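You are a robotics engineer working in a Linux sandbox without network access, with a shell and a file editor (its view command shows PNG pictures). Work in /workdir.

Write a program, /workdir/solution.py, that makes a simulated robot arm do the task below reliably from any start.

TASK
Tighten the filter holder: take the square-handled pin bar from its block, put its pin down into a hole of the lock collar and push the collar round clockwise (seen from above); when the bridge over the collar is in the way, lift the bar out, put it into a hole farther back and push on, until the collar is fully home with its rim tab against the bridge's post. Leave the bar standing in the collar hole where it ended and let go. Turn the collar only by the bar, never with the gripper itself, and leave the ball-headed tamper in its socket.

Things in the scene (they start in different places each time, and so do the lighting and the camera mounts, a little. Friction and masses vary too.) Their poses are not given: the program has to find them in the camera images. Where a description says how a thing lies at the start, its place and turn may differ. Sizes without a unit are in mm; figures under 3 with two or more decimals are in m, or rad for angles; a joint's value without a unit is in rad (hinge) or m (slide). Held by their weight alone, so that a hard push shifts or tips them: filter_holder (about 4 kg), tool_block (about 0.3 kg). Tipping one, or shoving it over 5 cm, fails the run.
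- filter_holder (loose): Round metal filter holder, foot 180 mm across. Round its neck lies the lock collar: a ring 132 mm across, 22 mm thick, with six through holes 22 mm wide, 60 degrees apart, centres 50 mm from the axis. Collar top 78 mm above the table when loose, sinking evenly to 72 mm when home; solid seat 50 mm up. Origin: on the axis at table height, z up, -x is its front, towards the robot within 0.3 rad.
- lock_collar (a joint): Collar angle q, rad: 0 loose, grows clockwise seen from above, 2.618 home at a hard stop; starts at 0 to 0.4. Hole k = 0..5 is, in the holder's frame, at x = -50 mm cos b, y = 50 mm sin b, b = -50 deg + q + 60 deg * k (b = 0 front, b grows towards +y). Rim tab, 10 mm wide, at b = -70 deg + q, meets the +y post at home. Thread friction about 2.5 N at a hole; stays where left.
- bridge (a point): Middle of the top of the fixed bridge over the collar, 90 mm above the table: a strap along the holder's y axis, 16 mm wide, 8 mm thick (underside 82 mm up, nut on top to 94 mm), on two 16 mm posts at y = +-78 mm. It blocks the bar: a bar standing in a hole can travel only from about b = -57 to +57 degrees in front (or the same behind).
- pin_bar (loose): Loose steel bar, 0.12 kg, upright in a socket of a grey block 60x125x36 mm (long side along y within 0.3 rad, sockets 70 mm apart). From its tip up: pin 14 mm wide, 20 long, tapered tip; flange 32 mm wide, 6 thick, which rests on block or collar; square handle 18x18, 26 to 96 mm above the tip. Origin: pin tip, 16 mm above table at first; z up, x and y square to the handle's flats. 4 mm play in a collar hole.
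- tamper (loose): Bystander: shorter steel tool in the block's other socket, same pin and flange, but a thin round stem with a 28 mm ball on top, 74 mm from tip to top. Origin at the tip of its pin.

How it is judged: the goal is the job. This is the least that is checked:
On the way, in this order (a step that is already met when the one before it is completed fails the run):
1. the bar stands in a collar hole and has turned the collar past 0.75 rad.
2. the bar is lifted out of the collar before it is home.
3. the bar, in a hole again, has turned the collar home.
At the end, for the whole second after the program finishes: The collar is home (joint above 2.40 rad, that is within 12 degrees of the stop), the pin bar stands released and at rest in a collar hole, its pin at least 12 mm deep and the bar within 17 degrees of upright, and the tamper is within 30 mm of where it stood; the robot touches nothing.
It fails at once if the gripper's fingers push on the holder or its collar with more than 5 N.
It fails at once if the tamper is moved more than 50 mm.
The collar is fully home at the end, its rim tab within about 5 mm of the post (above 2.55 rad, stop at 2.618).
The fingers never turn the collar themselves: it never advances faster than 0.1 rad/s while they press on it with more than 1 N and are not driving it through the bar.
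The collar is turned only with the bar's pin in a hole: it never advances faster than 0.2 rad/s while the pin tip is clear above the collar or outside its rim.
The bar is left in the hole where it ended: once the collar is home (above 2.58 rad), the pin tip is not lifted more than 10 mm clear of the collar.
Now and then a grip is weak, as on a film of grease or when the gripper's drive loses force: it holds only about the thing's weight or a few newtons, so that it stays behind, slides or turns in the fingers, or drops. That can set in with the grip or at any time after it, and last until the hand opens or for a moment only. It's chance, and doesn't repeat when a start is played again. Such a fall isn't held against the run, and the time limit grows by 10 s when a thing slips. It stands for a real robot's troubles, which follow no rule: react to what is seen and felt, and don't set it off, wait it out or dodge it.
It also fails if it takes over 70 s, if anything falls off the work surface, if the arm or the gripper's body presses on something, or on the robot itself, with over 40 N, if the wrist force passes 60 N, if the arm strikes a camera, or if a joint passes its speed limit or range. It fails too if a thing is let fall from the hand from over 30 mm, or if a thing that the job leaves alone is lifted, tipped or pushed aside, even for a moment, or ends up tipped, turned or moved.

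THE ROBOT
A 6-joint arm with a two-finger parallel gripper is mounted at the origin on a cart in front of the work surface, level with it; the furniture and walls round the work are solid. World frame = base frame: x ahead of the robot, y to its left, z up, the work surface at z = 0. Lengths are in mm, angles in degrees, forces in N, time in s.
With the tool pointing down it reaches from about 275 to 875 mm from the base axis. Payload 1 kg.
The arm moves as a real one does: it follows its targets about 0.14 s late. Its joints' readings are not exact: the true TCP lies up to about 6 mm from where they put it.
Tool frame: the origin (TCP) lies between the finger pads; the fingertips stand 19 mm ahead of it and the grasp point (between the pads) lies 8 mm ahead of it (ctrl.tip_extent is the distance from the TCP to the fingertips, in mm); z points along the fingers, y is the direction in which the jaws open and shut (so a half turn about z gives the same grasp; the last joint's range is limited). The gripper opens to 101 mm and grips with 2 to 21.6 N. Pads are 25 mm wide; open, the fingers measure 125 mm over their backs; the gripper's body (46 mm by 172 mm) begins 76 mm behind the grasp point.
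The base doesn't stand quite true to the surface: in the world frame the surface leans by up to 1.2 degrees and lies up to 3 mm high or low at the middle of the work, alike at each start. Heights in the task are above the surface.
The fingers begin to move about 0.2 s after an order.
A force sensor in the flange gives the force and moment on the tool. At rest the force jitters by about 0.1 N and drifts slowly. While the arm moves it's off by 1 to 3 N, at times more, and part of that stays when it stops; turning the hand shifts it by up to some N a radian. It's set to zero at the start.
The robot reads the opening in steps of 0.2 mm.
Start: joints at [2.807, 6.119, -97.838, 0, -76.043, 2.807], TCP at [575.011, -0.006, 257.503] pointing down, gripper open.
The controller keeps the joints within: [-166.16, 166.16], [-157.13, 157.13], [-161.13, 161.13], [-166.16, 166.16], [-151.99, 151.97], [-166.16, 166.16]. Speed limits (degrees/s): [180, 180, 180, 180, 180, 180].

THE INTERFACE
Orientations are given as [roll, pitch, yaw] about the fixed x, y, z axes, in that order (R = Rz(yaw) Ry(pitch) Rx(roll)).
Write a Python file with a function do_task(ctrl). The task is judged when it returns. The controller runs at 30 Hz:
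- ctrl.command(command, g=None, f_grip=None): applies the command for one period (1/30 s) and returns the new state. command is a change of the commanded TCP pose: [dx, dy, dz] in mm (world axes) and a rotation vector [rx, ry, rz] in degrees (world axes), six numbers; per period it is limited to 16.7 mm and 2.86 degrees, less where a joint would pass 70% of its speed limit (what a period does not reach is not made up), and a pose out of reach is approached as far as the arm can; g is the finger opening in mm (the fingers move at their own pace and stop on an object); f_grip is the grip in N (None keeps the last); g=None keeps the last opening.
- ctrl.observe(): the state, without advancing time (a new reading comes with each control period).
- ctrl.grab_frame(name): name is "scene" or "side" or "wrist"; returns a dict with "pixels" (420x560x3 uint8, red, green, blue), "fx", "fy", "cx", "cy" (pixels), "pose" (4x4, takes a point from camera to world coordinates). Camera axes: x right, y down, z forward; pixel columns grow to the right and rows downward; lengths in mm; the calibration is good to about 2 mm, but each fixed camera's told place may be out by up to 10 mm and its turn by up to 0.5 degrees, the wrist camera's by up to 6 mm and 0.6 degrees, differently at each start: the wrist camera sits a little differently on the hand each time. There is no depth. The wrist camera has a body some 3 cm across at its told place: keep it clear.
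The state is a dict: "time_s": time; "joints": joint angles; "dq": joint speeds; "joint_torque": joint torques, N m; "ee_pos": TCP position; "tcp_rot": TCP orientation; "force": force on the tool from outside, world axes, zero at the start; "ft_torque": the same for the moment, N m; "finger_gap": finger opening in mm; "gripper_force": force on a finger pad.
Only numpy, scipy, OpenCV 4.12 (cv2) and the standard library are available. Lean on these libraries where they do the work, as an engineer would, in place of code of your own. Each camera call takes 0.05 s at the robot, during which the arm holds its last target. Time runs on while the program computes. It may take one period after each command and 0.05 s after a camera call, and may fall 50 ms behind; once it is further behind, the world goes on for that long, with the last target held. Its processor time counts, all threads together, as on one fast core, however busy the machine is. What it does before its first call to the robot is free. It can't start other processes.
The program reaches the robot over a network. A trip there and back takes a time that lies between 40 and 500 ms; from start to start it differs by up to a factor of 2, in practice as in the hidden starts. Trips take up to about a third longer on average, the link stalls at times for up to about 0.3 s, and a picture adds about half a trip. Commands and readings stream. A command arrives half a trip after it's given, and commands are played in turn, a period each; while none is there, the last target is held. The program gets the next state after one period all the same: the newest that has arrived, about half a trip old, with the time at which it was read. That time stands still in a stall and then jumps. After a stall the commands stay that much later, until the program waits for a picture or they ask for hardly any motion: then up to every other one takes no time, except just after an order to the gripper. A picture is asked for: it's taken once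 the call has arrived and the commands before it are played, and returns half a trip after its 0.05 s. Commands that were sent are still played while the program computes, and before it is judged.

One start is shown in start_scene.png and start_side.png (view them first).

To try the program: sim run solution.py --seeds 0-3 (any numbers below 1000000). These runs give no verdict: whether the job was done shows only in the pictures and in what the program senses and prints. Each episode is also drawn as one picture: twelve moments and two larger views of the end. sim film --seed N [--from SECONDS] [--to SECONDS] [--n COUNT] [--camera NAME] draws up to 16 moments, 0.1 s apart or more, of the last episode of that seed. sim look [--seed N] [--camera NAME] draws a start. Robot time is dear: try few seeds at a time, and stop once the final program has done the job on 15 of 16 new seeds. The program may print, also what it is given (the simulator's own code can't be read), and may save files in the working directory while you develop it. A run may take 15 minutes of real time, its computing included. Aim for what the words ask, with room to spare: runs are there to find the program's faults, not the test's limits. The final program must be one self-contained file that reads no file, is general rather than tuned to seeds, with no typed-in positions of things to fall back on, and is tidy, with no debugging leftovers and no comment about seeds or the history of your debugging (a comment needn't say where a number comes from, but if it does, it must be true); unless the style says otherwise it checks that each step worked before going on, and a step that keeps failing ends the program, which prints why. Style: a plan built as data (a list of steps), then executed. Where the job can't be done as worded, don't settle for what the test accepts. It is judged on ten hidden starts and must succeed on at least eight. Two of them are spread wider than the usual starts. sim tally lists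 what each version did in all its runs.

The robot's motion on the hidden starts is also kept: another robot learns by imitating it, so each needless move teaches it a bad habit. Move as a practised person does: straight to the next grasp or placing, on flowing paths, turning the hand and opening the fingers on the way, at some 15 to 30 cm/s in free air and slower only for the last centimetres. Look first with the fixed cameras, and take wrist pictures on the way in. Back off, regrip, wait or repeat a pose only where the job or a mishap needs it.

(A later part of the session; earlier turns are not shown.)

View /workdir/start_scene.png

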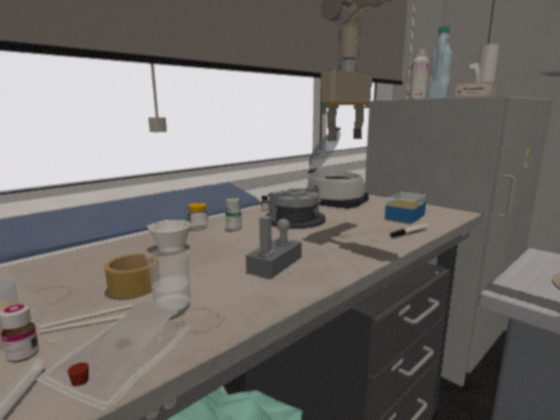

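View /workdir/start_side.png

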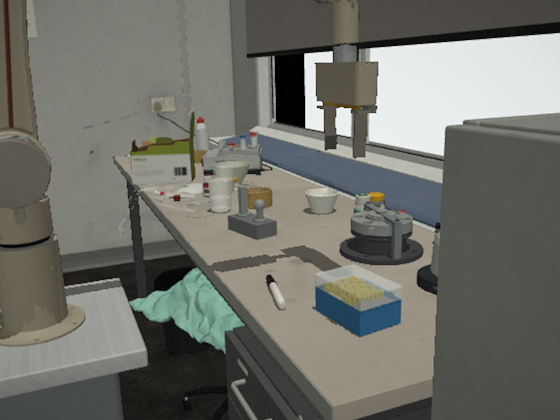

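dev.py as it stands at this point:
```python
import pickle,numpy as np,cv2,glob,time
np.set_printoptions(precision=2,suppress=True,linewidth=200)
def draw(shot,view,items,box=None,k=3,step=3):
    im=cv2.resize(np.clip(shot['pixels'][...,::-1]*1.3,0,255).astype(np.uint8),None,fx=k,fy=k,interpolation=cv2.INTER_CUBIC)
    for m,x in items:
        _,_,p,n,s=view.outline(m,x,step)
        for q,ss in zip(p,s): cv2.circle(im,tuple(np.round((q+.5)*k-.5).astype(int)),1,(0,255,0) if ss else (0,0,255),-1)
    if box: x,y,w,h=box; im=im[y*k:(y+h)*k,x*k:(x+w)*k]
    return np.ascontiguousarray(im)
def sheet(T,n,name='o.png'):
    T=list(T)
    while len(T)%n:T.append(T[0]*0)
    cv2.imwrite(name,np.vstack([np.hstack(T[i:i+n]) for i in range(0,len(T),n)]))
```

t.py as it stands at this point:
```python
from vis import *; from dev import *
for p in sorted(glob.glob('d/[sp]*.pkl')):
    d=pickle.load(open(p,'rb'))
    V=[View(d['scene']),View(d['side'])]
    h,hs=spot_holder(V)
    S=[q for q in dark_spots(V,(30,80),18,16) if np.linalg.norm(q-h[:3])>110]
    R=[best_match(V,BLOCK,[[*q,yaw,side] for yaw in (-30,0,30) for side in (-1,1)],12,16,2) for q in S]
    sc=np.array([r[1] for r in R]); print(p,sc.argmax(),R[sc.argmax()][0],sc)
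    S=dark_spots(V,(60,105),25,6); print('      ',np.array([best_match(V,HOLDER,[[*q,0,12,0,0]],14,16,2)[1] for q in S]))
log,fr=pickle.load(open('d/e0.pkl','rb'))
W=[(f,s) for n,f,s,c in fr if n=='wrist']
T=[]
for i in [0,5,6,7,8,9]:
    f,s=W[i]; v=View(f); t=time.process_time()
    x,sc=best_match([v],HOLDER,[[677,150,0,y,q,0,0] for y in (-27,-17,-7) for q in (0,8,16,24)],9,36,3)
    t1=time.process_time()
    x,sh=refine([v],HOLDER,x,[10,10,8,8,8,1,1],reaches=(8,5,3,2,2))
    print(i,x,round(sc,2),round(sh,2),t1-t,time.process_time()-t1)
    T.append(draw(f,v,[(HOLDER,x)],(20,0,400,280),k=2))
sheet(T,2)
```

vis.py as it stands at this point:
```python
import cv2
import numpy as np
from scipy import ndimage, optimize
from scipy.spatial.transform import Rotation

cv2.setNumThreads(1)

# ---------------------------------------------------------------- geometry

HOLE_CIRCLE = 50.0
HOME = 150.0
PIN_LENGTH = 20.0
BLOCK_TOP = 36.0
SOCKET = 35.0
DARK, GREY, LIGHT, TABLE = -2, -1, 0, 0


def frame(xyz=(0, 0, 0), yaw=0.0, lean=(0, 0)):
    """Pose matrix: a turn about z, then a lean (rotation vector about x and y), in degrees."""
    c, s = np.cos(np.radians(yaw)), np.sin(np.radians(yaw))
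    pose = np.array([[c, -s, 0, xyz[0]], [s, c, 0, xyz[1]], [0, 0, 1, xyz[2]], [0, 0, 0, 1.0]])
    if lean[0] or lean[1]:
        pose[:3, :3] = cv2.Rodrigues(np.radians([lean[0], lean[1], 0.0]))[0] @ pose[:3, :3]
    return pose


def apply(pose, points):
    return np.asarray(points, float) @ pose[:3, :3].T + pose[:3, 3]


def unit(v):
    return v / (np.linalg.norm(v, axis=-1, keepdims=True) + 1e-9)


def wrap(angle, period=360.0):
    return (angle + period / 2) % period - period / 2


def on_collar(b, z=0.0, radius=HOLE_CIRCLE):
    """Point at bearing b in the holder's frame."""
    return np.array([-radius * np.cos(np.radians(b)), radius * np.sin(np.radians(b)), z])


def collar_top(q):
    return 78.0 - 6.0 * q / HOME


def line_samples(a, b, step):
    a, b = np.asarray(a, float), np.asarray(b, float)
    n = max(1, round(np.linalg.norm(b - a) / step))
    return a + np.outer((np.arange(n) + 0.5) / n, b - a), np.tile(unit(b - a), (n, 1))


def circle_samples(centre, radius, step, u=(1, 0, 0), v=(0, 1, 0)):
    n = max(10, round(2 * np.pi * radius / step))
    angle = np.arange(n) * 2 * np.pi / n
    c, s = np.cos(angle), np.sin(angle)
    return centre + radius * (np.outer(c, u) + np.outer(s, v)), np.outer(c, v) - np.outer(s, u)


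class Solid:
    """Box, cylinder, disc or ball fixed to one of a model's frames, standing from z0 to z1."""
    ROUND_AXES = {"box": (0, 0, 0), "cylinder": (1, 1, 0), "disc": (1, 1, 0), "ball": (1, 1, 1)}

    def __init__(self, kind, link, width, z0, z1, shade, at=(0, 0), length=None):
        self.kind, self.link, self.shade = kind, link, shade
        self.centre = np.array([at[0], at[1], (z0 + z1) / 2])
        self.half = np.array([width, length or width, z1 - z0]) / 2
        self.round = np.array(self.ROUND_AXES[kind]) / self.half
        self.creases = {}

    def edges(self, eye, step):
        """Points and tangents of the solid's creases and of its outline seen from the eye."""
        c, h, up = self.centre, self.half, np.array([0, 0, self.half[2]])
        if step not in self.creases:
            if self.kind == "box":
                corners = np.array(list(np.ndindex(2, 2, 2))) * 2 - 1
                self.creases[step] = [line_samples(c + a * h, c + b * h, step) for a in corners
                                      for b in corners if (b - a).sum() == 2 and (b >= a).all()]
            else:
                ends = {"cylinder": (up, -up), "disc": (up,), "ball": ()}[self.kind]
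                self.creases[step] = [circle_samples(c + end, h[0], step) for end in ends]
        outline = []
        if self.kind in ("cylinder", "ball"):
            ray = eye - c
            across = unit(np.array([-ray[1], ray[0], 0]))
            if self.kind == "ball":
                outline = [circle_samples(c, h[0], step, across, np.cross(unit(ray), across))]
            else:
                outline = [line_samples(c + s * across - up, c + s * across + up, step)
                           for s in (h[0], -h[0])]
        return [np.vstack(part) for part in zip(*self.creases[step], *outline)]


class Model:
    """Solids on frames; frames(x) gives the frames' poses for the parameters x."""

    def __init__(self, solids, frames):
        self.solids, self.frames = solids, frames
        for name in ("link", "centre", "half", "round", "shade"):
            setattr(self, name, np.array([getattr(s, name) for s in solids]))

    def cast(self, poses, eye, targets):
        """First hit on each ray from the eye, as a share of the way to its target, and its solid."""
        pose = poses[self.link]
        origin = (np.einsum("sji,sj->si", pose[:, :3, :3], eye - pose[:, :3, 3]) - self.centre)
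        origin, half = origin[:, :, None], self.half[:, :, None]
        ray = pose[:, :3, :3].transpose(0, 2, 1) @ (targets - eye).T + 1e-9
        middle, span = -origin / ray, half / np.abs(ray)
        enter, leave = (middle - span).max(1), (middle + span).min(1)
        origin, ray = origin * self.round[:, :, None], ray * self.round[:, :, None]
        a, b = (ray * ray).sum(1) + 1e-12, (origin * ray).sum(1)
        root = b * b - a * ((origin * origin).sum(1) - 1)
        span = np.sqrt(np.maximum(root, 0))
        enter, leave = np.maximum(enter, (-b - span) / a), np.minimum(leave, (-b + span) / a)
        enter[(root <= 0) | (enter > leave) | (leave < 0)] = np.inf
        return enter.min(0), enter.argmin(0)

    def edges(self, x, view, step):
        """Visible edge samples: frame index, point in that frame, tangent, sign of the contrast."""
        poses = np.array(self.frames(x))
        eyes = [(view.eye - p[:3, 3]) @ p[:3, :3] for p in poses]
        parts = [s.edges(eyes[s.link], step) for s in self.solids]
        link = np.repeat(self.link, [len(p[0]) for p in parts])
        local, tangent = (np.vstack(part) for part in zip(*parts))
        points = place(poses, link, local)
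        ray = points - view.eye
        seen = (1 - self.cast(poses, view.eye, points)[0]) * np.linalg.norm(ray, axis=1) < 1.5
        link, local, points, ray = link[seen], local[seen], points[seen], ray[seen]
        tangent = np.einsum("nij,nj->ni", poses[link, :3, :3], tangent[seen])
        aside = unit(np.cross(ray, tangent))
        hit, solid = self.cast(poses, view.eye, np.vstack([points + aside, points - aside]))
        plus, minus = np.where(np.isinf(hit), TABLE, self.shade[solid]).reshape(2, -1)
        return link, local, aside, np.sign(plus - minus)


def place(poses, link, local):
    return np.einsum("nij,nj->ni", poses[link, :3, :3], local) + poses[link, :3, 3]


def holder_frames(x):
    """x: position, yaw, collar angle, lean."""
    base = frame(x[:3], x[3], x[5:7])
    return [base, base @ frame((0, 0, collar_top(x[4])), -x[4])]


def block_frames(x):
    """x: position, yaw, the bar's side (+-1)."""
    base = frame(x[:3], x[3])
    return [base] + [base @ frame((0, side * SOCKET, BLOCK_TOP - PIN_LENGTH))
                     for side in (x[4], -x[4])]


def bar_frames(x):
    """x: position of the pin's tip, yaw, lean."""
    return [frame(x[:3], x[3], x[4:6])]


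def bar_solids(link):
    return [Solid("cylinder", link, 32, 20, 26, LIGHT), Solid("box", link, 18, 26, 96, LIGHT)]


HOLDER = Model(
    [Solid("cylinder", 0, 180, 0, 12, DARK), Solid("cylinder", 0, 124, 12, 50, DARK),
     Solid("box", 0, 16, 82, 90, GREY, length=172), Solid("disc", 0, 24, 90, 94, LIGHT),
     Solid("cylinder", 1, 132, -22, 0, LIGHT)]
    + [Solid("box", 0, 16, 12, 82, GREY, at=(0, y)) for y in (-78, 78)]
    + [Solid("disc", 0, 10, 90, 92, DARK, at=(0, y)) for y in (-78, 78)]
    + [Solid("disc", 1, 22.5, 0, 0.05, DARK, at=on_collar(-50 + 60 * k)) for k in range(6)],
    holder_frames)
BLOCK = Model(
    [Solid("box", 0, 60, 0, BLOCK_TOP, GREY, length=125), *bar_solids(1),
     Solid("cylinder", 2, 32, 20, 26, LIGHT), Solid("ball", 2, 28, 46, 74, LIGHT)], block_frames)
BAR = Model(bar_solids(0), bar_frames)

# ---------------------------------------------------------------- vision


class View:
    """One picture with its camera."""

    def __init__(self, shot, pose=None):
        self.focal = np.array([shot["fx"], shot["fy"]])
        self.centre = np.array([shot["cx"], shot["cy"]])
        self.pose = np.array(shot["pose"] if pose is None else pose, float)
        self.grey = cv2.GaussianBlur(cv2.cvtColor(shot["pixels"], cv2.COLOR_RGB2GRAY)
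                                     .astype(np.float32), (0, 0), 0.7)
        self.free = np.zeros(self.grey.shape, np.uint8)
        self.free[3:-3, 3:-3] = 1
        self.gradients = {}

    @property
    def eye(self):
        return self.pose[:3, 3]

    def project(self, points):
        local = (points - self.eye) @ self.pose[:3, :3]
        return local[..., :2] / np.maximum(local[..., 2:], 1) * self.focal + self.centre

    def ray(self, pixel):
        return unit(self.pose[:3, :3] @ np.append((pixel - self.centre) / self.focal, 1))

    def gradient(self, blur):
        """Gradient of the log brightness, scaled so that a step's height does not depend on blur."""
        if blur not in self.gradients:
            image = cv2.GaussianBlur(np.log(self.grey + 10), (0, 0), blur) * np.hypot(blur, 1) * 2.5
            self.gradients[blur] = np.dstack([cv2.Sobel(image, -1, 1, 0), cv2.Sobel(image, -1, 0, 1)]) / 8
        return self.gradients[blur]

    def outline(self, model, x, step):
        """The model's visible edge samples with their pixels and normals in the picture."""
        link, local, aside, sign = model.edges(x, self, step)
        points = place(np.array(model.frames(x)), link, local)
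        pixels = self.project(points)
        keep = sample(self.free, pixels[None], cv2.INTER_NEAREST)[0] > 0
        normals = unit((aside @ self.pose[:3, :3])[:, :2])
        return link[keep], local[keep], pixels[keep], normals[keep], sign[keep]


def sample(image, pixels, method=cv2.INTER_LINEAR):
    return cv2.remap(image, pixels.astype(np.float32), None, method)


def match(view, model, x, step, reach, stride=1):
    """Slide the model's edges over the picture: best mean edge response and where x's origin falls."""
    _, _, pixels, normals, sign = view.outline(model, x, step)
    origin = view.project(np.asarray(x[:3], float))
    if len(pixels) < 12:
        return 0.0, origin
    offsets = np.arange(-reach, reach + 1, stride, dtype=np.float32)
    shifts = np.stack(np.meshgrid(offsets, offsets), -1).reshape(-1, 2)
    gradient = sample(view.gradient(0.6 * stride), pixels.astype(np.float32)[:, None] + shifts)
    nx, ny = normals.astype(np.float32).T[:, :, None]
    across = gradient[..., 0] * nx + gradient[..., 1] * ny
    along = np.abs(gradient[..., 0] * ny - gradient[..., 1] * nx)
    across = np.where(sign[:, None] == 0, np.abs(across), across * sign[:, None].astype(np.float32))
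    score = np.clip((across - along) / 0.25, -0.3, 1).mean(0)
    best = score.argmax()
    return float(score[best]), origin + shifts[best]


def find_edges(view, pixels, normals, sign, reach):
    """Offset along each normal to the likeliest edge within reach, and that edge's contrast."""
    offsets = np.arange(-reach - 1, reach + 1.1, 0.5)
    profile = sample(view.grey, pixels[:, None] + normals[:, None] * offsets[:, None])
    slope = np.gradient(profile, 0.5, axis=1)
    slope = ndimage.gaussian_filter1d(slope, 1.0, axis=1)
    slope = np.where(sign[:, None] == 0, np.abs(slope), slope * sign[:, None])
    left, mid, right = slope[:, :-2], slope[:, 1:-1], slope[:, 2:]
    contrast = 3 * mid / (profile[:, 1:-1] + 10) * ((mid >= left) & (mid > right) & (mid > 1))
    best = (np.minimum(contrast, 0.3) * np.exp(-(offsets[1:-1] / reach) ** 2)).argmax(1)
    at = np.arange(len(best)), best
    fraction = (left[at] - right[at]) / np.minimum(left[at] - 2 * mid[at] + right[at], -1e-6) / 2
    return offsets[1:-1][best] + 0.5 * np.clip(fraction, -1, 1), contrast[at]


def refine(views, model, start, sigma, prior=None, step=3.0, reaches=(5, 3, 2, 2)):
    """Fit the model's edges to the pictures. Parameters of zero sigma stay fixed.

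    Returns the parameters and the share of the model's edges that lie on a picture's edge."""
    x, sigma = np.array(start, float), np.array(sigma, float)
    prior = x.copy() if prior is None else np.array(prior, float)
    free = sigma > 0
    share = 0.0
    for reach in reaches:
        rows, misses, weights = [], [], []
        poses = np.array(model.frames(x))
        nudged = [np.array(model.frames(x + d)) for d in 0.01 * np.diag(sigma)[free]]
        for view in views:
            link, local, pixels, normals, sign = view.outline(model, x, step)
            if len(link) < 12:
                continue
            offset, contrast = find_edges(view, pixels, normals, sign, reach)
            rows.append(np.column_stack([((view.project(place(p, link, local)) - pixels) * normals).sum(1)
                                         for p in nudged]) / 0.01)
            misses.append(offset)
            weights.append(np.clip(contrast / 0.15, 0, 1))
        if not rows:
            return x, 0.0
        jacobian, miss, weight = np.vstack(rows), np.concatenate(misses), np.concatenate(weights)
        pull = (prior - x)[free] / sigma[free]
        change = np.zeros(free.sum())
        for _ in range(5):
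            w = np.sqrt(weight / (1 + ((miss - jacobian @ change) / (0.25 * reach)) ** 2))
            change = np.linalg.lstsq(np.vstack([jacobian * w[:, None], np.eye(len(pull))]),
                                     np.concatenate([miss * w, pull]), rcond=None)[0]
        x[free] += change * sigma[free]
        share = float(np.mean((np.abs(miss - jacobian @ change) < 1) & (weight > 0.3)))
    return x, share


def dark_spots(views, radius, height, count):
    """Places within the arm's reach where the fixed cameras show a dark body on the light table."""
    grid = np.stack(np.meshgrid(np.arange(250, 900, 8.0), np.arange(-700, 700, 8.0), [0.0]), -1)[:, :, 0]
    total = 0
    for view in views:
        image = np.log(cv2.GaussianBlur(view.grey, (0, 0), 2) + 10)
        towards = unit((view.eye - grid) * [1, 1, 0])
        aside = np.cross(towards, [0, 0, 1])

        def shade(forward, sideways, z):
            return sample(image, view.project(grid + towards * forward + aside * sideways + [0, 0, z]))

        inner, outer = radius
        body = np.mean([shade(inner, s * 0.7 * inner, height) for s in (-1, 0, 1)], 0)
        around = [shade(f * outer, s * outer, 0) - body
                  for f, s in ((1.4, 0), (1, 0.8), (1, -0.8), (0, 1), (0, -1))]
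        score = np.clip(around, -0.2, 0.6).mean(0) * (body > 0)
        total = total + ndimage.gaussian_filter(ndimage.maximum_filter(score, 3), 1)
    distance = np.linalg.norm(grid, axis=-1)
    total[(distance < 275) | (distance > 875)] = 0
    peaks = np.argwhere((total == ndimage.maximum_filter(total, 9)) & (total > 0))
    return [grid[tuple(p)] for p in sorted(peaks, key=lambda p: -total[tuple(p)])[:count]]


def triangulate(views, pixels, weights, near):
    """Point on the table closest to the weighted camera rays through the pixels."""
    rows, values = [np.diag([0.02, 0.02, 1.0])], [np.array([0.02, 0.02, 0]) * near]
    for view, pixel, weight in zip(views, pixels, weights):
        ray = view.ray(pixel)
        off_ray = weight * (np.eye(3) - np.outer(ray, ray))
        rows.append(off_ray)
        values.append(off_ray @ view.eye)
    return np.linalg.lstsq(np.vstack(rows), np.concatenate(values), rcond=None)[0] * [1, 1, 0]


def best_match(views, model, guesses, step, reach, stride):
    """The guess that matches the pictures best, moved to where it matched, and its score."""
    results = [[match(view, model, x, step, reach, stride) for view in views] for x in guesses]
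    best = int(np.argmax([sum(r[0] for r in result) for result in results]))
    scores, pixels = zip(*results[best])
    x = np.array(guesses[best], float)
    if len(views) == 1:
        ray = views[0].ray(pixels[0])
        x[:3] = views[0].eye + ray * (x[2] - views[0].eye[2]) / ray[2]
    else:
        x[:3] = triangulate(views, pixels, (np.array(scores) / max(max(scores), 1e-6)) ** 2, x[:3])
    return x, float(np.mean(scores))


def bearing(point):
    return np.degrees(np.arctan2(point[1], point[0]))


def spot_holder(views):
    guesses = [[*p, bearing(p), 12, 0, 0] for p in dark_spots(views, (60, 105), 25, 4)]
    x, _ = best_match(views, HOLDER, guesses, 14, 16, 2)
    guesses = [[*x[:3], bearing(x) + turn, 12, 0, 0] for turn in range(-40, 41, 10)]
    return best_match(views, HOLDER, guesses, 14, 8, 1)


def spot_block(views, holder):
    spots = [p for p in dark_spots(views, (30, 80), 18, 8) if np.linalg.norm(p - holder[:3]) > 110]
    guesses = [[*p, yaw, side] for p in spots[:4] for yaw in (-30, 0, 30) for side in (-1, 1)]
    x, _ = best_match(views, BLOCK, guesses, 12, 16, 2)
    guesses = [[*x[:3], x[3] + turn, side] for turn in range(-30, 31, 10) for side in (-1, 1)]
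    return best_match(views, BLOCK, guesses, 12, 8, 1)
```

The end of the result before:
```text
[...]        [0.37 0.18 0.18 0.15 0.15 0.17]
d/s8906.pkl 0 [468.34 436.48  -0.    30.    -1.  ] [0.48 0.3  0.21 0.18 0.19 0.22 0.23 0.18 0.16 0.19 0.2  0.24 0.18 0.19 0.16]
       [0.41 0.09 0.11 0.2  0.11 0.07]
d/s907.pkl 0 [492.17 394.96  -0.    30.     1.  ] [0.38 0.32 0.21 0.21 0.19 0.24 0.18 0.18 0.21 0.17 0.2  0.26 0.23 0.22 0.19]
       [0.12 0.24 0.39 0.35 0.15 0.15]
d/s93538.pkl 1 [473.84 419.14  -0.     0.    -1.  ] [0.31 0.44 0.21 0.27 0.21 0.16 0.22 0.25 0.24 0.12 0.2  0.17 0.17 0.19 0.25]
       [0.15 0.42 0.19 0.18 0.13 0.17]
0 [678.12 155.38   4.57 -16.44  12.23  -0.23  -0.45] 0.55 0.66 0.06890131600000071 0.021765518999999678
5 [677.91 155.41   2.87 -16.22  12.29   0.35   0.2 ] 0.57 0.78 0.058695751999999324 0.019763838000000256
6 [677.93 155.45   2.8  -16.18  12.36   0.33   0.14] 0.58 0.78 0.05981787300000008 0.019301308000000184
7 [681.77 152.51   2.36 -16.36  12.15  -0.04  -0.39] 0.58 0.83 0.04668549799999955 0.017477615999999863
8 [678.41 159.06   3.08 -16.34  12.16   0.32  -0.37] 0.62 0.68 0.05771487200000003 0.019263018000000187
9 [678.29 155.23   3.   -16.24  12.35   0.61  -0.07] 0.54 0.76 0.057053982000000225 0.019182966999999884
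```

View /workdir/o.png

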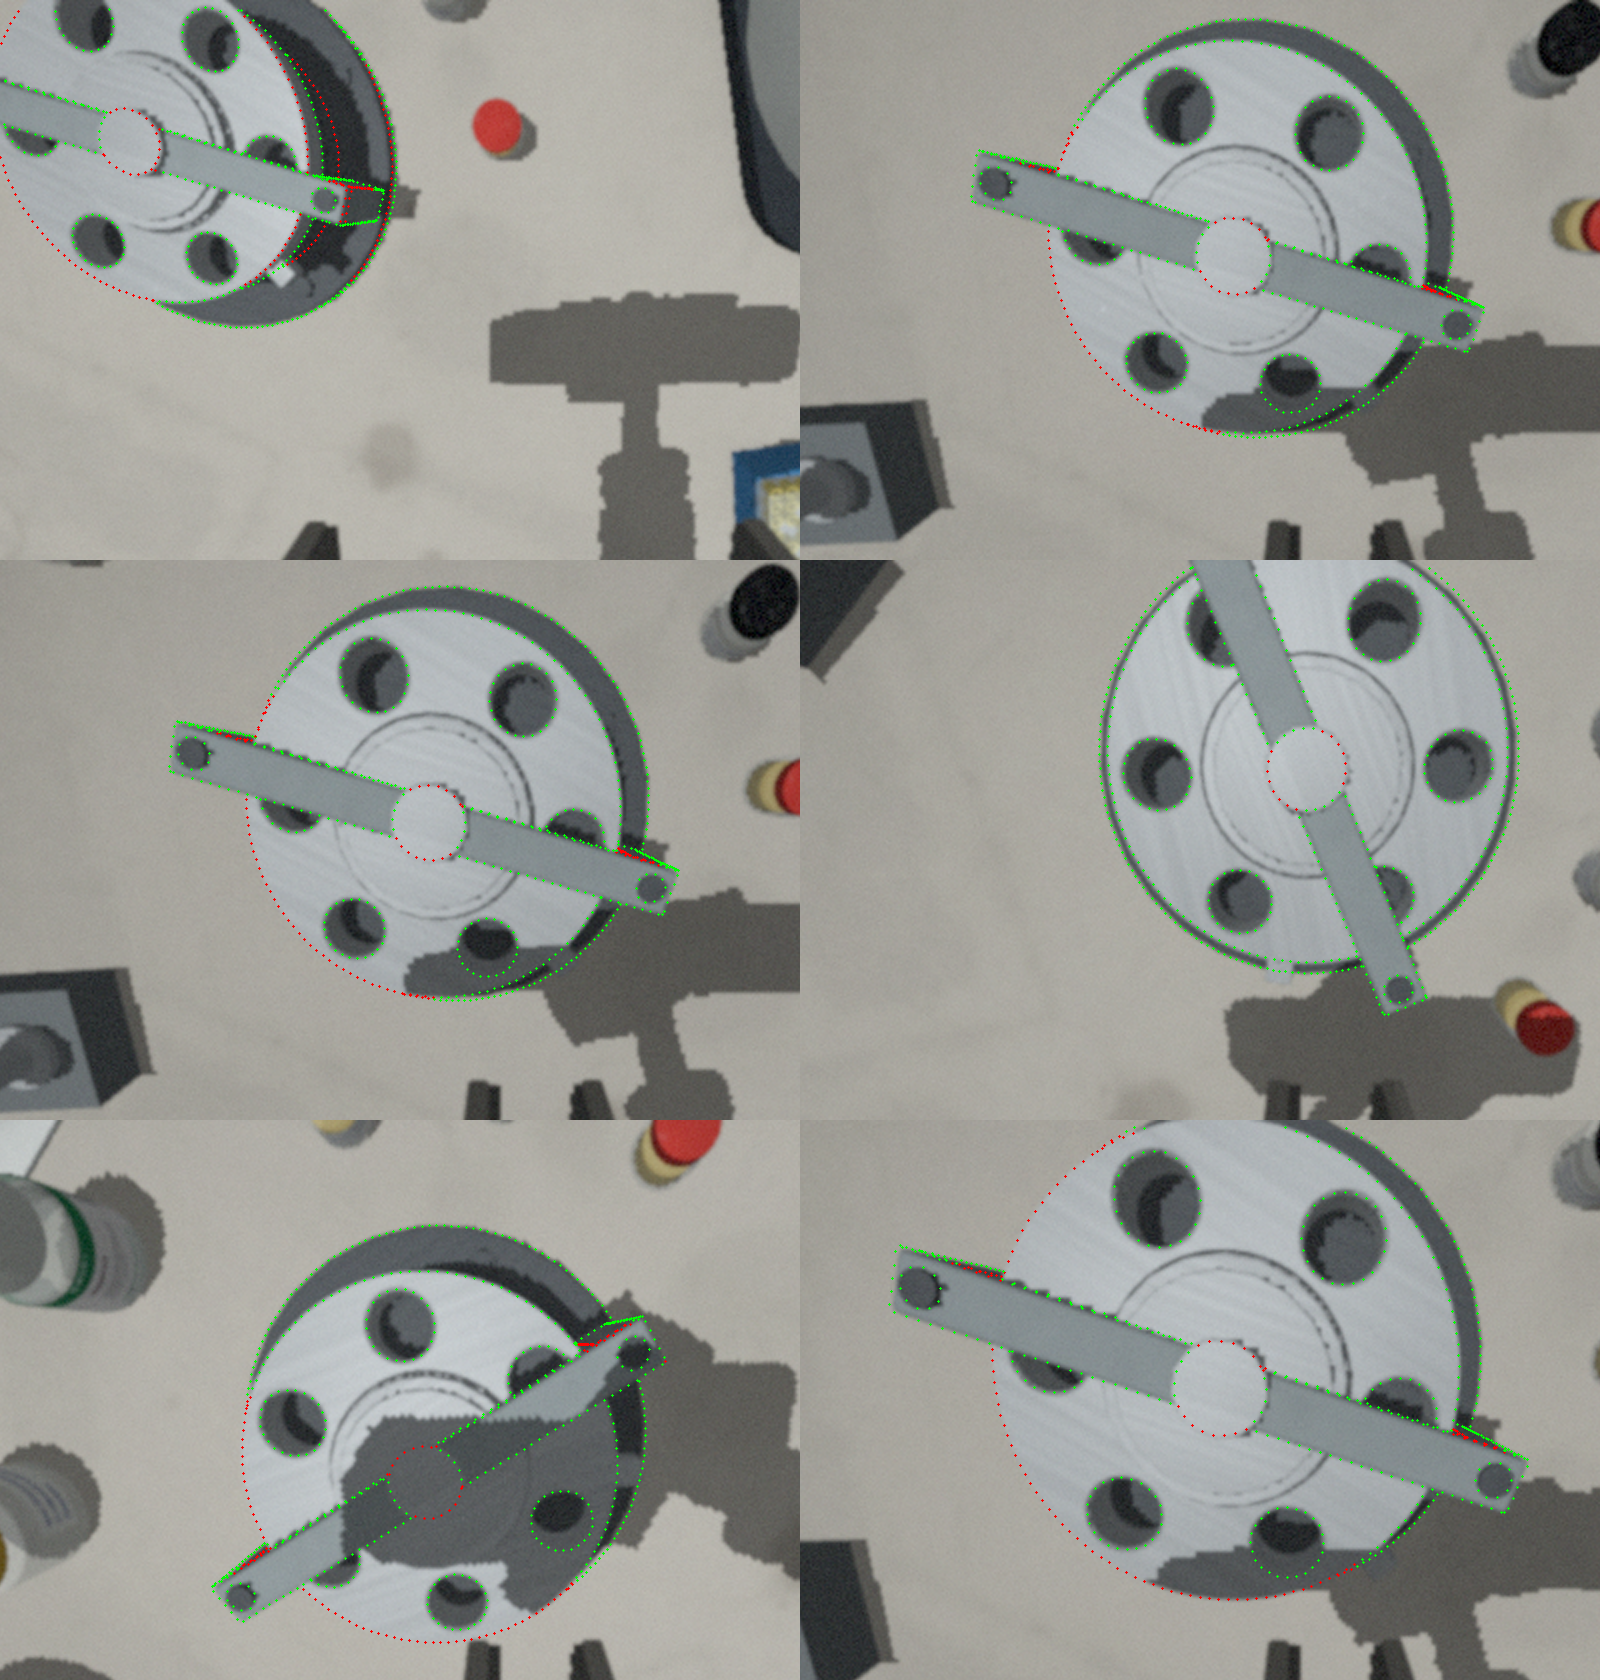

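```bash
cd /workdir; export OMP_NUM_THREADS=1; cat > cal.py <<'E'
from vis import *; from dev import *
log,fr=pickle.load(open('d/e0.pkl','rb'))
W=[(f,s) for n,f,s,c in fr if n=='wrist']
def tool(s):
    T=np.eye(4);T[:3,:3]=Rotation.from_euler('xyz',s['tcp_rot'],degrees=True).as_matrix();T[:3,3]=s['ee_pos'];return T
M=np.linalg.inv(tool(W[6][1]))@W[6][0]['pose']; print(M)
def err(e):
    E=np.eye(4);E[:3,:3]=Rotation.from_rotvec(e[3:],degrees=True).as_matrix();E[:3,3]=e[:3];return E
obs=[]
for i in [0,3,4,5,6,7,8,9]:
    f,s=W[i]; v=View(f)
    x,sc=best_match([v],HOLDER,[[677,155,3,-16,12,0,0]],9,36,3)
    x,sh=refine([v],HOLDER,x,[10,10,8,3,3,1,1],reaches=(8,5,3,2,2))
    l,loc,p,n,sg=v.outline(HOLDER,x,3); o,c=find_edges(v,p,n,sg,2); k=(c>.1)&(abs(o)<1)
    obs.append((v,f['pose'],l[k],loc[k],(p+n*o[:,None])[k],n[k])); print(i,x,sh)
def res(z):
    r=[]
    for v,P,l,loc,p,n in obs:
        v.pose=P@err(z[:6]); r.append(((v.project(place(np.array(holder_frames(z[6:13])),l,loc))-p)*n).sum(1))
    return np.concatenate(r+[z[:3]/4,z[3:6]/.35])
r=optimize.least_squares(res,[0]*6+[677,155,3,-16,12,0,0],loss='soft_l1',f_scale=.5); print(r.x,np.std(r.fun))
Mt=M@err(r.x[:6]); print(Mt)
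# finger outline
def segs(g,gap):
    w0,o0,o1,z1,o2,z2,w2,wp,zt,zb,pi,oi=g
    S=[]
    for s in(1,-1):
        P=lambda x,y,z:(x,s*(gap/2+y),z)
        S+=[(P(w0,oi,19),P(w0,o0,19)),(P(w0,o0,19),P(w0,o1,z1)),(P(w0,o1,z1),P(w2,o2,z2))]
        if gap>40:S+=[(P(wp,pi,zt),P(-wp,pi,zt)),(P(-wp,pi,zt),P(-wp,pi,zb))]
    return S
px=lambda u,v,r:(120+(u+.5)/5-.5,240+(v-550*r+.5)/5-.5)
clicks={'A':[(100.8,[px(268,104,0),px(1400,97,0)]),(60.06,[px(470,654,1),px(1212,651,1)]),(18,[px(673,1202,2),px(1003,1201,2)])],
'B':[(100.8,[px(175,248,0),px(1527,238,0)]),(60.06,[px(415,797,1),px(1295,792,1)]),(18,[px(657,1350,2),px(1052,1345,2)])],
'C':[(60.06,[px(278,945,1),px(1462,937,1)]),(18,[px(563,1492,2),px(1175,1485,2)])],
'Pf':[(100.8,[px(343,117,0),px(1338,112,0)]),(60.06,[px(545,666,1),px(1140,662,1)]),(18,[px(751,1214,2),px(936,1213,2)])],
'Pb':[(100.8,[px(361,315,0),px(1314,292,0)]),(60.06,[px(554,860,1),px(1121,845,1)])],
'Pe':[(100.8,[px(298,467,0),px(1410,460,0)]),(18,[px(750,1565,2),px(958,1563,2)])]}
v=View(W[0][0],Mt); print(W[6][1]['finger_gap'])
for k,c in clicks.items():
    f=lambda q:np.concatenate([v.project(np.array([q[0],s*(g/2+q[1])+q[3],q[2]]))-np.array(p) for g,ps in c for s,p in zip((-1,1),ps)])
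    r=optimize.least_squares(f,[0,0,0,0]); print(k,r.x,np.std(r.fun))
E
python3 cal.py
```

```text
[[  -0.     -0.95   -0.3    80.18]
 [   1.     -0.     -0.     -3.51]
 [   0.     -0.3     0.95 -129.02]
 [   0.      0.      0.      1.  ]]
0 [678.11 155.34   4.64 -16.44  12.24  -0.24  -0.44] 0.6633941093969145
3 [680.38 153.34  -2.3  -16.    12.16   0.38  -0.44] 0.8448275862068966
4 [683.38 151.3   -0.58 -19.28   9.49  -0.45  -0.6 ] 0.7191011235955056
5 [677.93 155.41   2.84 -16.21  12.31   0.35   0.19] 0.7809667673716012
6 [677.93 155.45   2.81 -16.19  12.36   0.33   0.14] 0.7769347496206374
7 [681.78 152.51   2.37 -16.36  12.15  -0.04  -0.39] 0.8349900596421471
8 [678.4  159.06   3.09 -16.34  12.16   0.32  -0.37] 0.6770670826833073
9 [678.29 155.23   2.99 -16.24  12.35   0.61  -0.08] 0.7569444444444444
[ -3.36  -4.83   2.3    0.1    0.24   0.38 683.   156.84  -0.77 -16.54  12.3   -0.12  -0.35] 0.6609448123022789
[[  -0.01   -0.95   -0.3    84.09]
 [   1.     -0.01    0.     -6.86]
 [  -0.01   -0.3     0.95 -125.37]
 [   0.      0.      0.      1.  ]]
17.985
A [11.57  8.11 21.05  0.35] 0.4485936378908091
B [11.46  8.07 -6.39  0.48] 0.355214012363047
C [ 12.21  13.5  -27.45   0.47] 0.2515348909685318
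Pf [11.06  0.43 19.23  0.72] 0.19780192224250967
Pb [-10.33  -0.11  17.93   0.34] 0.9184434984652129
Pe [-11.9    0.53  -5.42   0.79] 0.1469551678800906
```

```bash
cd /workdir; export OMP_NUM_THREADS=1; cat >> vis.py <<'E'


class Fingers:
    """The outline of the two fingers in the tool frame; x is the error of the camera's mount."""
    # Corners as (x, distance outside the pad's face, z); the finger lies to the right of each line.
    BACK = [(11.5, 3.5, 21), (11.5, 8.1, 21), (11.5, 8.1, -6.4), (12.2, 13.5, -27.5)]
    PAD = [(-11.5, 0.3, -5.4), (-11.2, 0.2, 19.2), (11.1, 0.3, 19.2)]

    def __init__(self, mount):
        self.mount = mount

    def frames(self, x):
        return [self.mount @ np.linalg.inv(self.corrected(x))]

    def corrected(self, x):
        pose = self.mount.copy()
        pose[:3, :3] = Rotation.from_rotvec(x[3:], degrees=True).as_matrix() @ pose[:3, :3]
        pose[:3, 3] += x[:3]
        return pose

    def edges(self, x, view, step):
        lines = [line_samples(a, b, step) for chain in (self.BACK, self.PAD)
                 for a, b in zip(chain, chain[1:])]
        points, tangents = (np.vstack(part) for part in zip(*lines))
        points = points + [0, view.gap / 2, 0]
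        points, tangents = (np.vstack([p, p * [1, -1, 1]]) for p in (points, tangents))
        aside = unit(np.cross(points - view.eye, tangents))
        return np.zeros(len(points), int), points, aside, -np.sign(points[:, 1])
E
cat > t.py <<'E'
from vis import *; from dev import *
M=frame((80.18,-3.51,-129.02)); M[:3,:3]=Rotation.from_euler('xyz',[-17.55,-.01,90.03],degrees=True).as_matrix()
F=Fingers(M);T=[];X=[]
log,fr=pickle.load(open('d/e0.pkl','rb'))
L=[(pickle.load(open(p,'rb'))['wrist'],100.8) for p in sorted(glob.glob('d/[sp]*.pkl'))]+[(f,s['finger_gap']) for n,f,s,c in fr if n=='wrist'][:5]
for f,g in L:
    v=View(f,M); v.gap=g
    sc,o=match(v,F,np.zeros(6),2,20,2); r=v.ray(o); x=np.zeros(6); x[:3]=-(v.eye+r*np.linalg.norm(v.eye))
    x,sh=refine([v],F,x,[3.5]*3+[.3]*3,prior=np.zeros(6),step=1.5,reaches=(8,5,3,2,2))
    print(x,round(sc,2),round(sh,2)); X.append(x); T.append(draw(f,v,[(F,x)],(110,240,360,110),k=2,step=2))
X=np.array(X)[:20];print(X.mean(0),X.std(0),X.min(0),X.max(0))
sheet(T[:16],2)
E
python3 t.py
```

View /workdir/o.png

```text
[ 3.38  2.53  2.79 -0.01 -0.11  0.08] 0.91 0.86
[ 5.32 -1.72  1.47  0.39  0.   -0.19] 0.91 0.98
[ 0.49 -1.45  4.8   0.01 -0.07  0.11] 0.87 0.99
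[ 4.02 -3.26  4.04 -0.15 -0.03  0.28] 0.92 0.99
[ 4.33 -1.99  6.45  0.24 -0.11 -0.17] 0.87 0.98
[ 3.86 -0.16  5.13  0.25  0.   -0.13] 0.76 0.89
[ 0.99 -3.    6.46  0.02 -0.07  0.19] 0.79 0.95
[ 5.53 -2.65  0.22  0.37 -0.01 -0.16] 0.91 0.96
[ 2.4   0.96  3.51  0.35 -0.06 -0.27] 0.92 0.95
[-0.27  3.95  5.48 -0.01 -0.   -0.01] 0.72 0.89
[ 2.93  1.81  2.53  0.25 -0.27 -0.3 ] 0.93 0.96
[-0.16 -1.51 -2.28 -0.06 -0.05  0.22] 0.96 0.94
[-0.9  -0.85  5.61  0.05 -0.14 -0.01] 0.8 0.96
[ 3.86 -2.66  2.97  0.07 -0.21  0.05] 0.93 0.93
[-2.72 -2.57 -0.45  0.25 -0.24 -0.17] 0.97 0.98
[ 4.76  2.16 -0.38 -0.08 -0.22  0.08] 0.91 0.93
[ 0.9   0.28  3.89  0.01 -0.02  0.19] 0.86 0.88
[-2.5  -0.07  6.03  0.36 -0.18 -0.29] 0.74 0.96
[ 1.24 -3.5   3.81  0.18 -0.24  0.02] 0.95 0.96
[ 1.34 -3.97  4.97  0.31 -0.23 -0.1 ] 0.88 0.95
[ 4.06 -3.24  4.   -0.15 -0.05  0.28] 0.92 0.99
[ 3.93 -3.36  3.79 -0.17  0.03  0.28] 0.88 0.98
[ 3.92 -3.36  3.82 -0.16  0.03  0.26] 0.89 0.98
[ 3.93 -3.39  3.85 -0.17  0.01  0.27] 0.92 1.0
[ 4.09 -3.06  3.77 -0.06 -0.03  0.29] 0.91 0.98
[ 1.94 -0.88  3.35  0.14 -0.11 -0.03] [2.42 2.19 2.44 0.17 0.09 0.17] [-2.72 -3.97 -2.28 -0.15 -0.27 -0.3 ] [5.53 3.95 6.46 0.39 0.   0.28]
```

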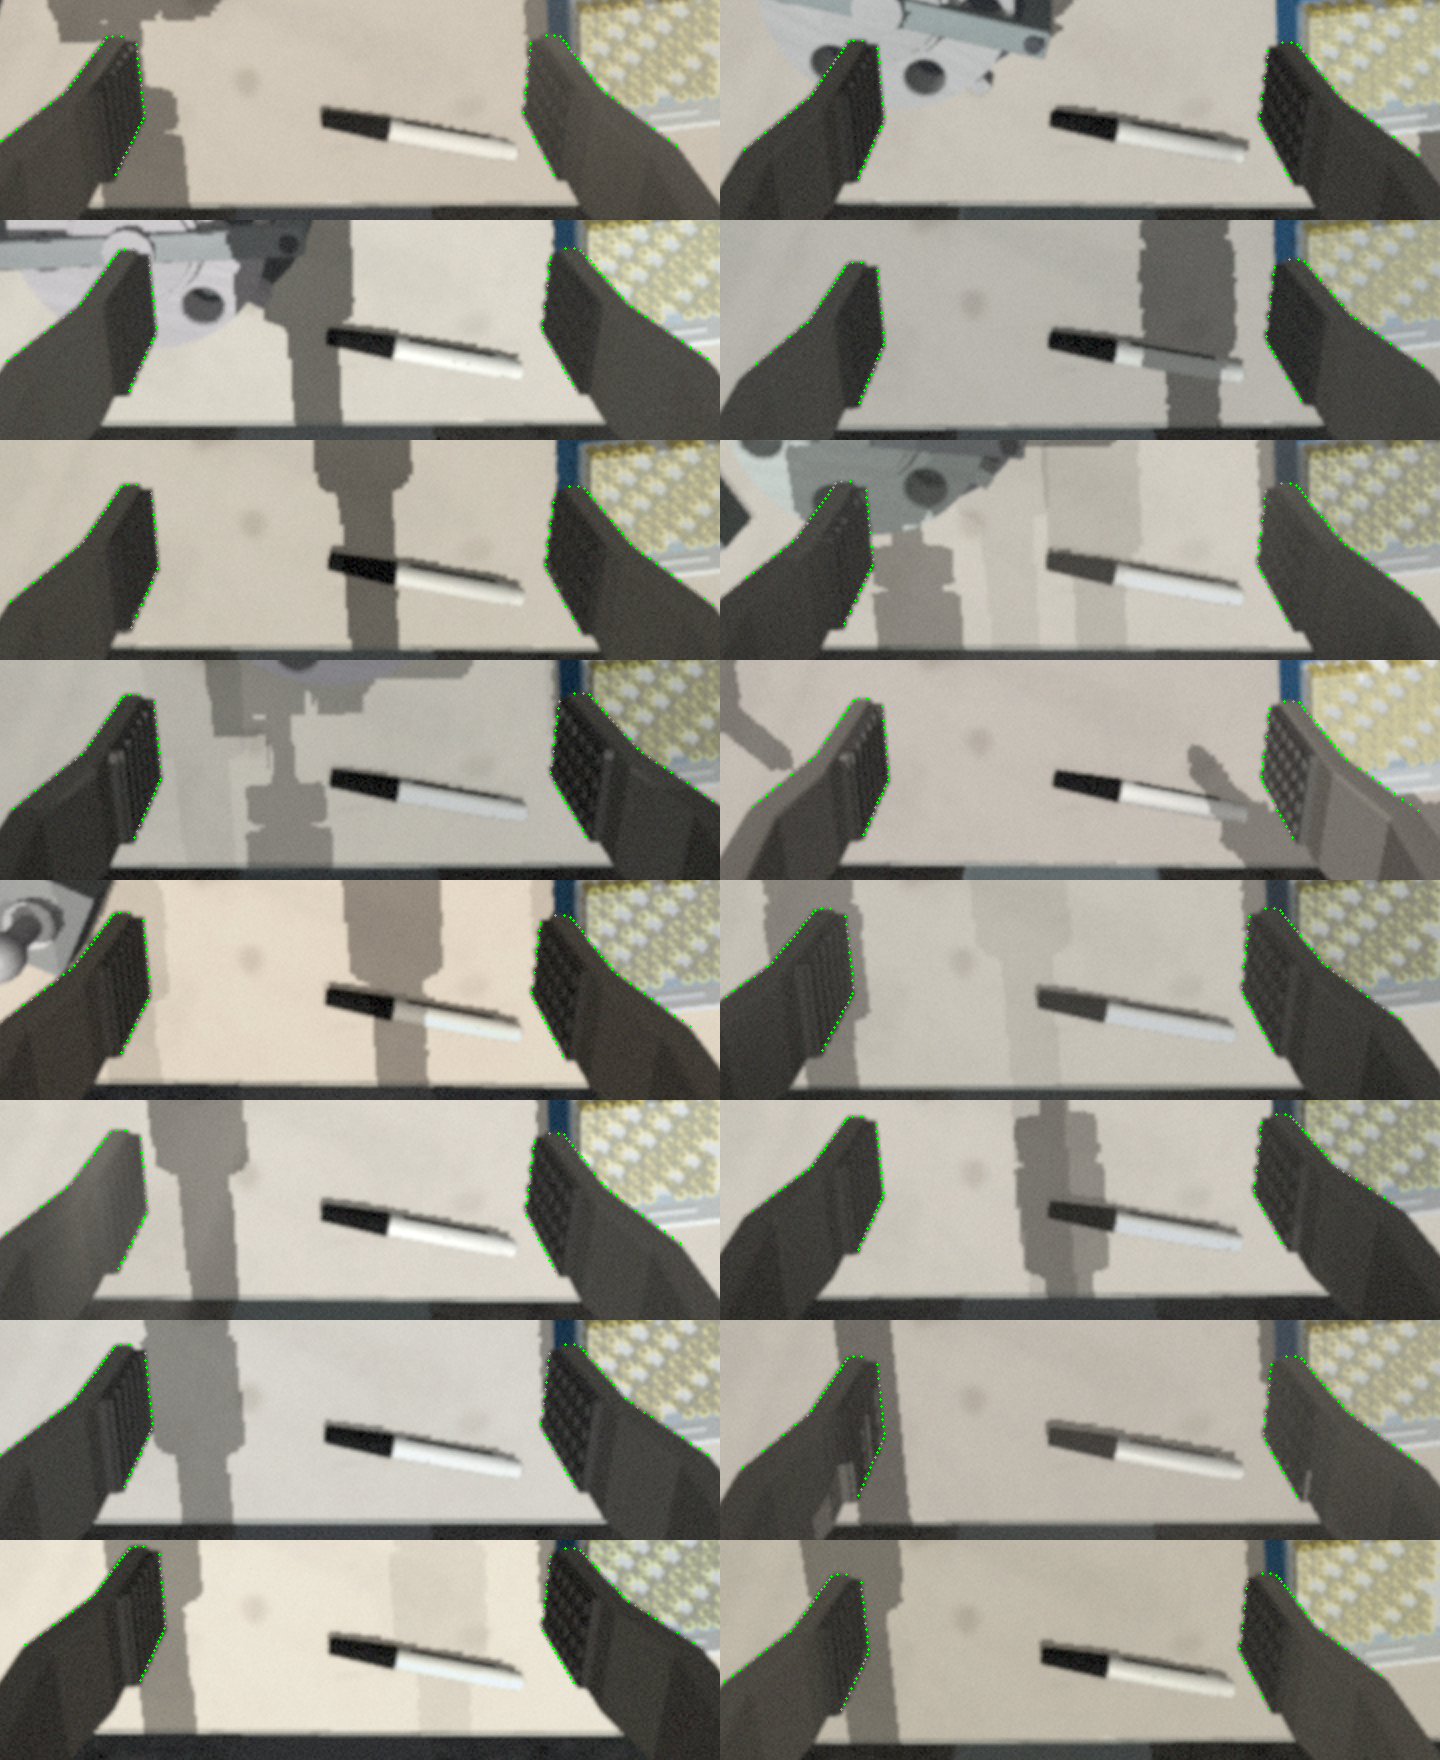

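```bash
cd /workdir; python3 - <<'E'
s=open('vis.py').read()
s=s[:s.index('def spot_holder')]
s=s.replace('''Solid("cylinder", 0, 124, 12, 50, DARK)''','''Solid("cylinder", 0, 116, 12, 50, DARK)''')
s=s.replace('''    """x: position, yaw, the bar's side (+-1)."""
    base = frame(x[:3], x[3])
    return [base] + [base @ frame((0, side * SOCKET, BLOCK_TOP - PIN_LENGTH))
                     for side in (x[4], -x[4])]''','''    """x: position, yaw, the bar's side (+-1), the bar's yaw and place in its socket."""
    base, tip = frame(x[:3], x[3]), BLOCK_TOP - PIN_LENGTH
    return [base, base @ frame((x[6], x[4] * SOCKET + x[7], tip), x[5]),
            base @ frame((0, -x[4] * SOCKET, tip))]''')
s=s.replace('''        self.free = np.zeros''','''        self.pixels = shot["pixels"]
        self.free = np.zeros''')
s=s.replace('''    def gradient(self''','''    def hide(self, points):
        """Leave the part of the picture behind these points out of all fits."""
        hull = cv2.convexHull(np.round(self.project(points)).astype(np.int32))
        cv2.fillConvexPoly(self.free, hull, 0)
        cv2.polylines(self.free, [hull], True, 0, 5)

    def gradient(self''')
s=s.replace('''        towards = unit((view''','''        colour = cv2.cvtColor(cv2.GaussianBlur(view.pixels, (0, 0), 2), cv2.COLOR_RGB2HSV)[..., 1]
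        image += np.clip((colour - np.float32(70)) / 60, 0, 1)
        towards = unit((view''')
s=s.replace("show a dark body on","show a dark grey body on")
s+='''def spot_holder(views):
    guesses = [[*p, 0, 12, 0, 0] for p in dark_spots(views, (60, 105), 25, 6)]
    x, _ = best_match(views, HOLDER, guesses, 14, 16, 2)
    guesses = [[*x[:3], yaw, 12, 0, 0] for yaw in range(-40, 41, 10)]
    return best_match(views, HOLDER, guesses, 14, 8, 1)


def spot_block(views, holder):
    """Likely poses of the block, the best first."""
    spots = [p for p in dark_spots(views, (30, 80), 18, 12) if np.linalg.norm(p - holder[:3]) > 110]
    rough = [best_match(views, BLOCK, [[*p, yaw, side, 0, 0, 0] for yaw in (-25, 0, 25)
                                       for side in (-1, 1)], 12, 16, 2) for p in spots]
    fine = [best_match(views, BLOCK, [[*x[:3], x[3] + turn, side, 0, 0, 0] for turn in range(-20, 21, 10)
                                      for side in (-1, 1)], 12, 7, 1)
            for x, _ in sorted(rough, key=lambda r: -r[1])[:3]]
    return sorted(fine, key=lambda r: -r[1])


class Fingers:
    """The outline of the two fingers in the tool frame; x is the error of the camera's mount."""
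    # Corners as (x, distance outside the pad's face, z).
    BACK = [(11.5, 3.5, 19), (11.5, 8.1, 19), (11.5, 8.1, -8.4), (12.2, 13.5, -29.5)]
    PAD = [(-11.5, 0.3, -7.4), (-11.2, 0.2, 17.2), (11.1, 0.3, 17.2)]

    def __init__(self, mount, gap):
        self.mount, self.gap = mount, gap

    def frames(self, x):
        return [self.mount @ np.linalg.inv(self.corrected(x))]

    def corrected(self, x):
        pose = self.mount.copy()
        pose[:3, :3] = Rotation.from_rotvec(x[3:], degrees=True).as_matrix() @ pose[:3, :3]
        pose[:3, 3] += x[:3]
        return pose

    def edges(self, x, view, step):
        lines = [line_samples(a, b, step) for chain in (self.BACK, self.PAD)
                 for a, b in zip(chain, chain[1:])]
        points, tangents = (np.vstack(part) for part in zip(*lines))
        points = points + [0, self.gap / 2, 0]
        points, tangents = (np.vstack([p, p * [1, -1, 1]]) for p in (points, tangents))
        aside = unit(np.cross(points - view.eye, tangents))
        return np.zeros(len(points), int), points, aside, -np.sign(points[:, 1])


def calibrate_mount(shot, told, gap):
    """The wrist camera's true pose in the tool frame, from where the open fingers appear."""
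    view, fingers = View(shot, told), Fingers(told, gap)
    _, tcp = match(view, fingers, np.zeros(6), 2, 22, 2)
    start = [*-(view.eye + view.ray(tcp) * np.linalg.norm(view.eye)), 0, 0, 0]
    x, share = refine([view], fingers, start, [3.5] * 3 + [0.3] * 3, np.zeros(6), 1.5, (8, 5, 3, 2, 2))
    return fingers.corrected(x), share


def finger_hulls(gap):
    """Corners round each finger's tip and root, in the tool frame."""
    sections = [(19, 9), (-9, 9), (-32, 16), (-65, 20)]
    return [np.array([(x, side * (gap / 2 + y), z) for z, thick in pair
                      for x in (-12, 12) for y in (0, thick)])
            for side in (-1, 1) for pair in zip(sections, sections[1:])]
'''
open('vis.py','w').write(s)
E
cat > act0.py <<'E'


# ---------------------------------------------------------------- arm

RATE = 30
START = (575.011, -0.006, 257.503, 0.0, 0.0)
FAST, SLOW, CREEP = 250.0, 55.0, 12.0
TURN_RATE = 70.0


def hand_frame(target):
    """Tool pose for a target (x, y, z, yaw, pitch); at zero pitch the fingers point down."""
    pose = frame(target[:3])
    pose[:3, :3] = Rotation.from_euler("xyz", [180, target[4], target[3]], degrees=True).as_matrix()
    return pose


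def state_frame(state):
    pose = frame(state["ee_pos"])
    pose[:3, :3] = Rotation.from_euler("xyz", state["tcp_rot"], degrees=True).as_matrix()
    return pose


class Arm:
    def __init__(self, ctrl):
        self.ctrl = ctrl
        self.target = np.array(START)
        self.state = ctrl.observe()

    def step(self, target, opening=None):
        turn = hand_frame(target)[:3, :3] @ hand_frame(self.target)[:3, :3].T
        command = [*(target - self.target)[:3], *Rotation.from_matrix(turn).as_rotvec(degrees=True)]
        self.state = self.ctrl.command(command, g=opening, f_grip=None if opening is None else 21.0)
        self.target = np.array(target)

    def move(self, legs, opening=None, stop=None):
        points, times = [self.target], [0.0]
        for target, speed in legs:
            change = np.asarray(target) - points[-1]
            points.append(np.asarray(target, float))
            times.append(times[-1] + max(np.linalg.norm(change[:3]) / speed, np.linalg.norm(change[3:]) / TURN_RATE, 1e-3))
        window = np.hanning(13)[1:-1]
        ticks = np.arange(-len(window) + 2, np.ceil(times[-1] * RATE) + len(window)) / RATE
        path = np.column_stack([np.convolve(np.interp(ticks, times, axis), window / window.sum(), "valid") for axis in np.transpose(points)])
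        for target in path:
            self.step(target, opening)
            opening = None
    def wait(self,T,opening=None):
        for i in range(int(T*30)): self.step(self.target,opening); opening=None

def do_task(ctrl):
    arm=Arm(ctrl)
    V=[View(ctrl.grab_frame(n)) for n in('scene','side')]
    shot=ctrl.grab_frame('wrist'); s=ctrl.observe()
    told=frame((80.18,-3.51,-129.02)); told[:3,:3]=Rotation.from_euler('xyz',[-17.55,-.01,90.03],degrees=True).as_matrix()
    mount,sh=calibrate_mount(shot,told,s['finger_gap'])
    def wv(shot=None):
        shot=shot or ctrl.grab_frame('wrist'); hand=shot['pose']@np.linalg.inv(told); v=View(shot,hand@mount)
        for h in finger_hulls(ctrl.observe()['finger_gap']): v.hide(apply(hand,h))
        return v
    h,_=spot_holder(V); b,_=spot_block(V,h)[0]; print(h,b)
    v=wv(shot); h,sc=best_match([v],HOLDER,[[*h[:3],h[3]+y,q,0,0] for y in (-8,0,8) for q in (2,12,22)],9,27,3)
    h,sh=refine([v],HOLDER,h,[10,10,4,8,8,.7,.7],reaches=(8,5,3,2,2)); print(h,sc,sh)
    tip=block_frames(b)[1][:3,3]
    arm.move([([tip[0],tip[1],175,15,0],FAST)],50)
    v=wv()
    b,sc=best_match([v],BLOCK,[[*b[:3],b[3]+y,b[4],0,0,0] for y in (-10,0,10)],5,45,3)
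    b,sc=best_match([v],BLOCK,[[*b[:5],y,0,0] for y in range(0,90,15)],4,8,2)
    b,sh=refine([v],BLOCK,b,[10,10,4,8,0,15,1.5,1.5],step=2,reaches=(8,5,3,2,2)); print(b,sc,sh)
    tip=block_frames(b)[1][:3,3]; yaw=20+wrap(b[3]+b[5]-20,90)
    arm.move([([*tip[:2],tip[2]+125,yaw,0],FAST),([*tip[:2],tip[2]+80,yaw,0],150),([*tip[:2],tip[2]+66,yaw,0],SLOW)])
    arm.wait(1.2,0); wv()
    def at(b,dz):
        p=apply(holder_frames(h)[0],on_collar(b,collar_top(h[4])+dz+66)); return [*p,h[3]-b,0]
    b0=-50+h[4]
    arm.move([([*tip[:2],tip[2]+66+20,yaw,0],100),([*tip[:2],tip[2]+66+110,yaw,0],FAST),(at(b0,37),FAST)])
    v=wv(); h,sh=refine([v],HOLDER,h,[10,10,4,8,8,.7,.7],reaches=(8,5,3,2,2)); print(h,sc,sh)
    b0=-50+h[4]
    arm.move([(at(b0,8),120),(at(b0,-18.5),SLOW)]); arm.wait(.6); wv()
    legs=[]
    for bb in np.linspace(b0,52,20):
        h[4]=bb+50; legs.append((at(bb,-18.5),SLOW))
    arm.move(legs); arm.wait(.6); wv()
    arm.move([(at(49,-16),SLOW),(at(49,18),120)]); v=wv()
    h,sh=refine([v],HOLDER,h,[10,10,4,8,8,.7,.7],reaches=(8,5,3,2,2)); print(h,sc,sh)
    b0=-110+h[4]
    arm.move([(at(b0,15),FAST),(at(b0,6),100),(at(b0,-18.5),SLOW)]); 
    legs=[]
    for bb in np.linspace(b0,40,20):
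        h[4]=bb+110; legs.append((at(bb,-18.5),SLOW))
    arm.move(legs+[(at(51,-18.5),5)]); arm.wait(.6); v=wv()
    h,sh=refine([v],HOLDER,h,[10,10,4,8,8,.7,.7],reaches=(8,5,3,2,2)); print(h,sc,sh)
    arm.move([(at(41,-19.5),SLOW)]); arm.wait(.7,40); arm.move([(at(41,60),150)]); wv()
E
cat > wrap.py <<'E'


import pickle as _pk, traceback as _tb
_do=do_task
class _Log:
    def __init__(s,c): s.c=c; s.log=[]; s.fr=[]; s.cur=np.zeros(6); s.tip_extent=c.tip_extent; s.g=None; s.hook=globals().get('_hook')
    def observe(s): return s.c.observe()
    def command(s,cmd,g=None,f_grip=None):
        if g is not None: s.g=g
        if s.hook: g,f_grip=s.hook(s,g,f_grip)
        st=s.c.command(cmd,g=g,f_grip=f_grip); s.cur=s.cur+np.array(cmd); s.log.append((s.cur,st,s.g)); return st
    def grab_frame(s,n):
        f=s.c.grab_frame(n); s.fr.append((n,f,s.c.observe(),len(s.log))); return f
def do_task(ctrl):
    np.set_printoptions(precision=2,suppress=True,linewidth=200)
    L=_Log(ctrl)
    try: _do(L)
    except Exception: print(_tb.format_exc())
    name='d/r%d_%d.pkl'%(int(abs([f for n,f,_,_ in L.fr if n=='side'][0]['pose'][1,3]*1e4)%1e5),len(L.log)); print(name)
    _pk.dump((L.log,L.fr),open(name,'wb'))
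E
cat vis.py act0.py wrap.py > run.py; sim run run.py --seeds 0
```

```text
seed 0: ran (25.13 s, 0.53 s of it while the program computed)
  peaks (forces smoothed over 0.04 s; joint_speed as a share of its limit): {'wrist_N': 20.36, 'joint_speed': 0.4}
  printed:
    [678.42 147.02   0.   -20.    12.     0.     0.  ] [568.92 384.44  -0.     0.     1.     0.     0.     0.  ]
    [682.6  157.58   1.47 -28.73   0.23  -0.35  -0.49] 0.4023410685397722 0.49239280774550487
    [573.13 392.74  -2.56   2.93   1.    82.12  -0.45   0.74] 0.5359081104093998 0.8188679245283019
    [681.61 156.97  -0.36 -27.93   0.93  -0.52   0.29] 0.5359081104093998 0.5432835820895522
    [683.53 157.36  -0.19 -29.51  94.23   0.17  -0.21] 0.5359081104093998 0.44907407407407407
    [687.01 158.19   0.41 -31.88 144.64   0.51  -0.23] 0.5359081104093998 0.32046979865771813
    d/r16782_574.pkl
seed 0 drawn, picture: /workdir/pics/film_22_0.png
1 run
```

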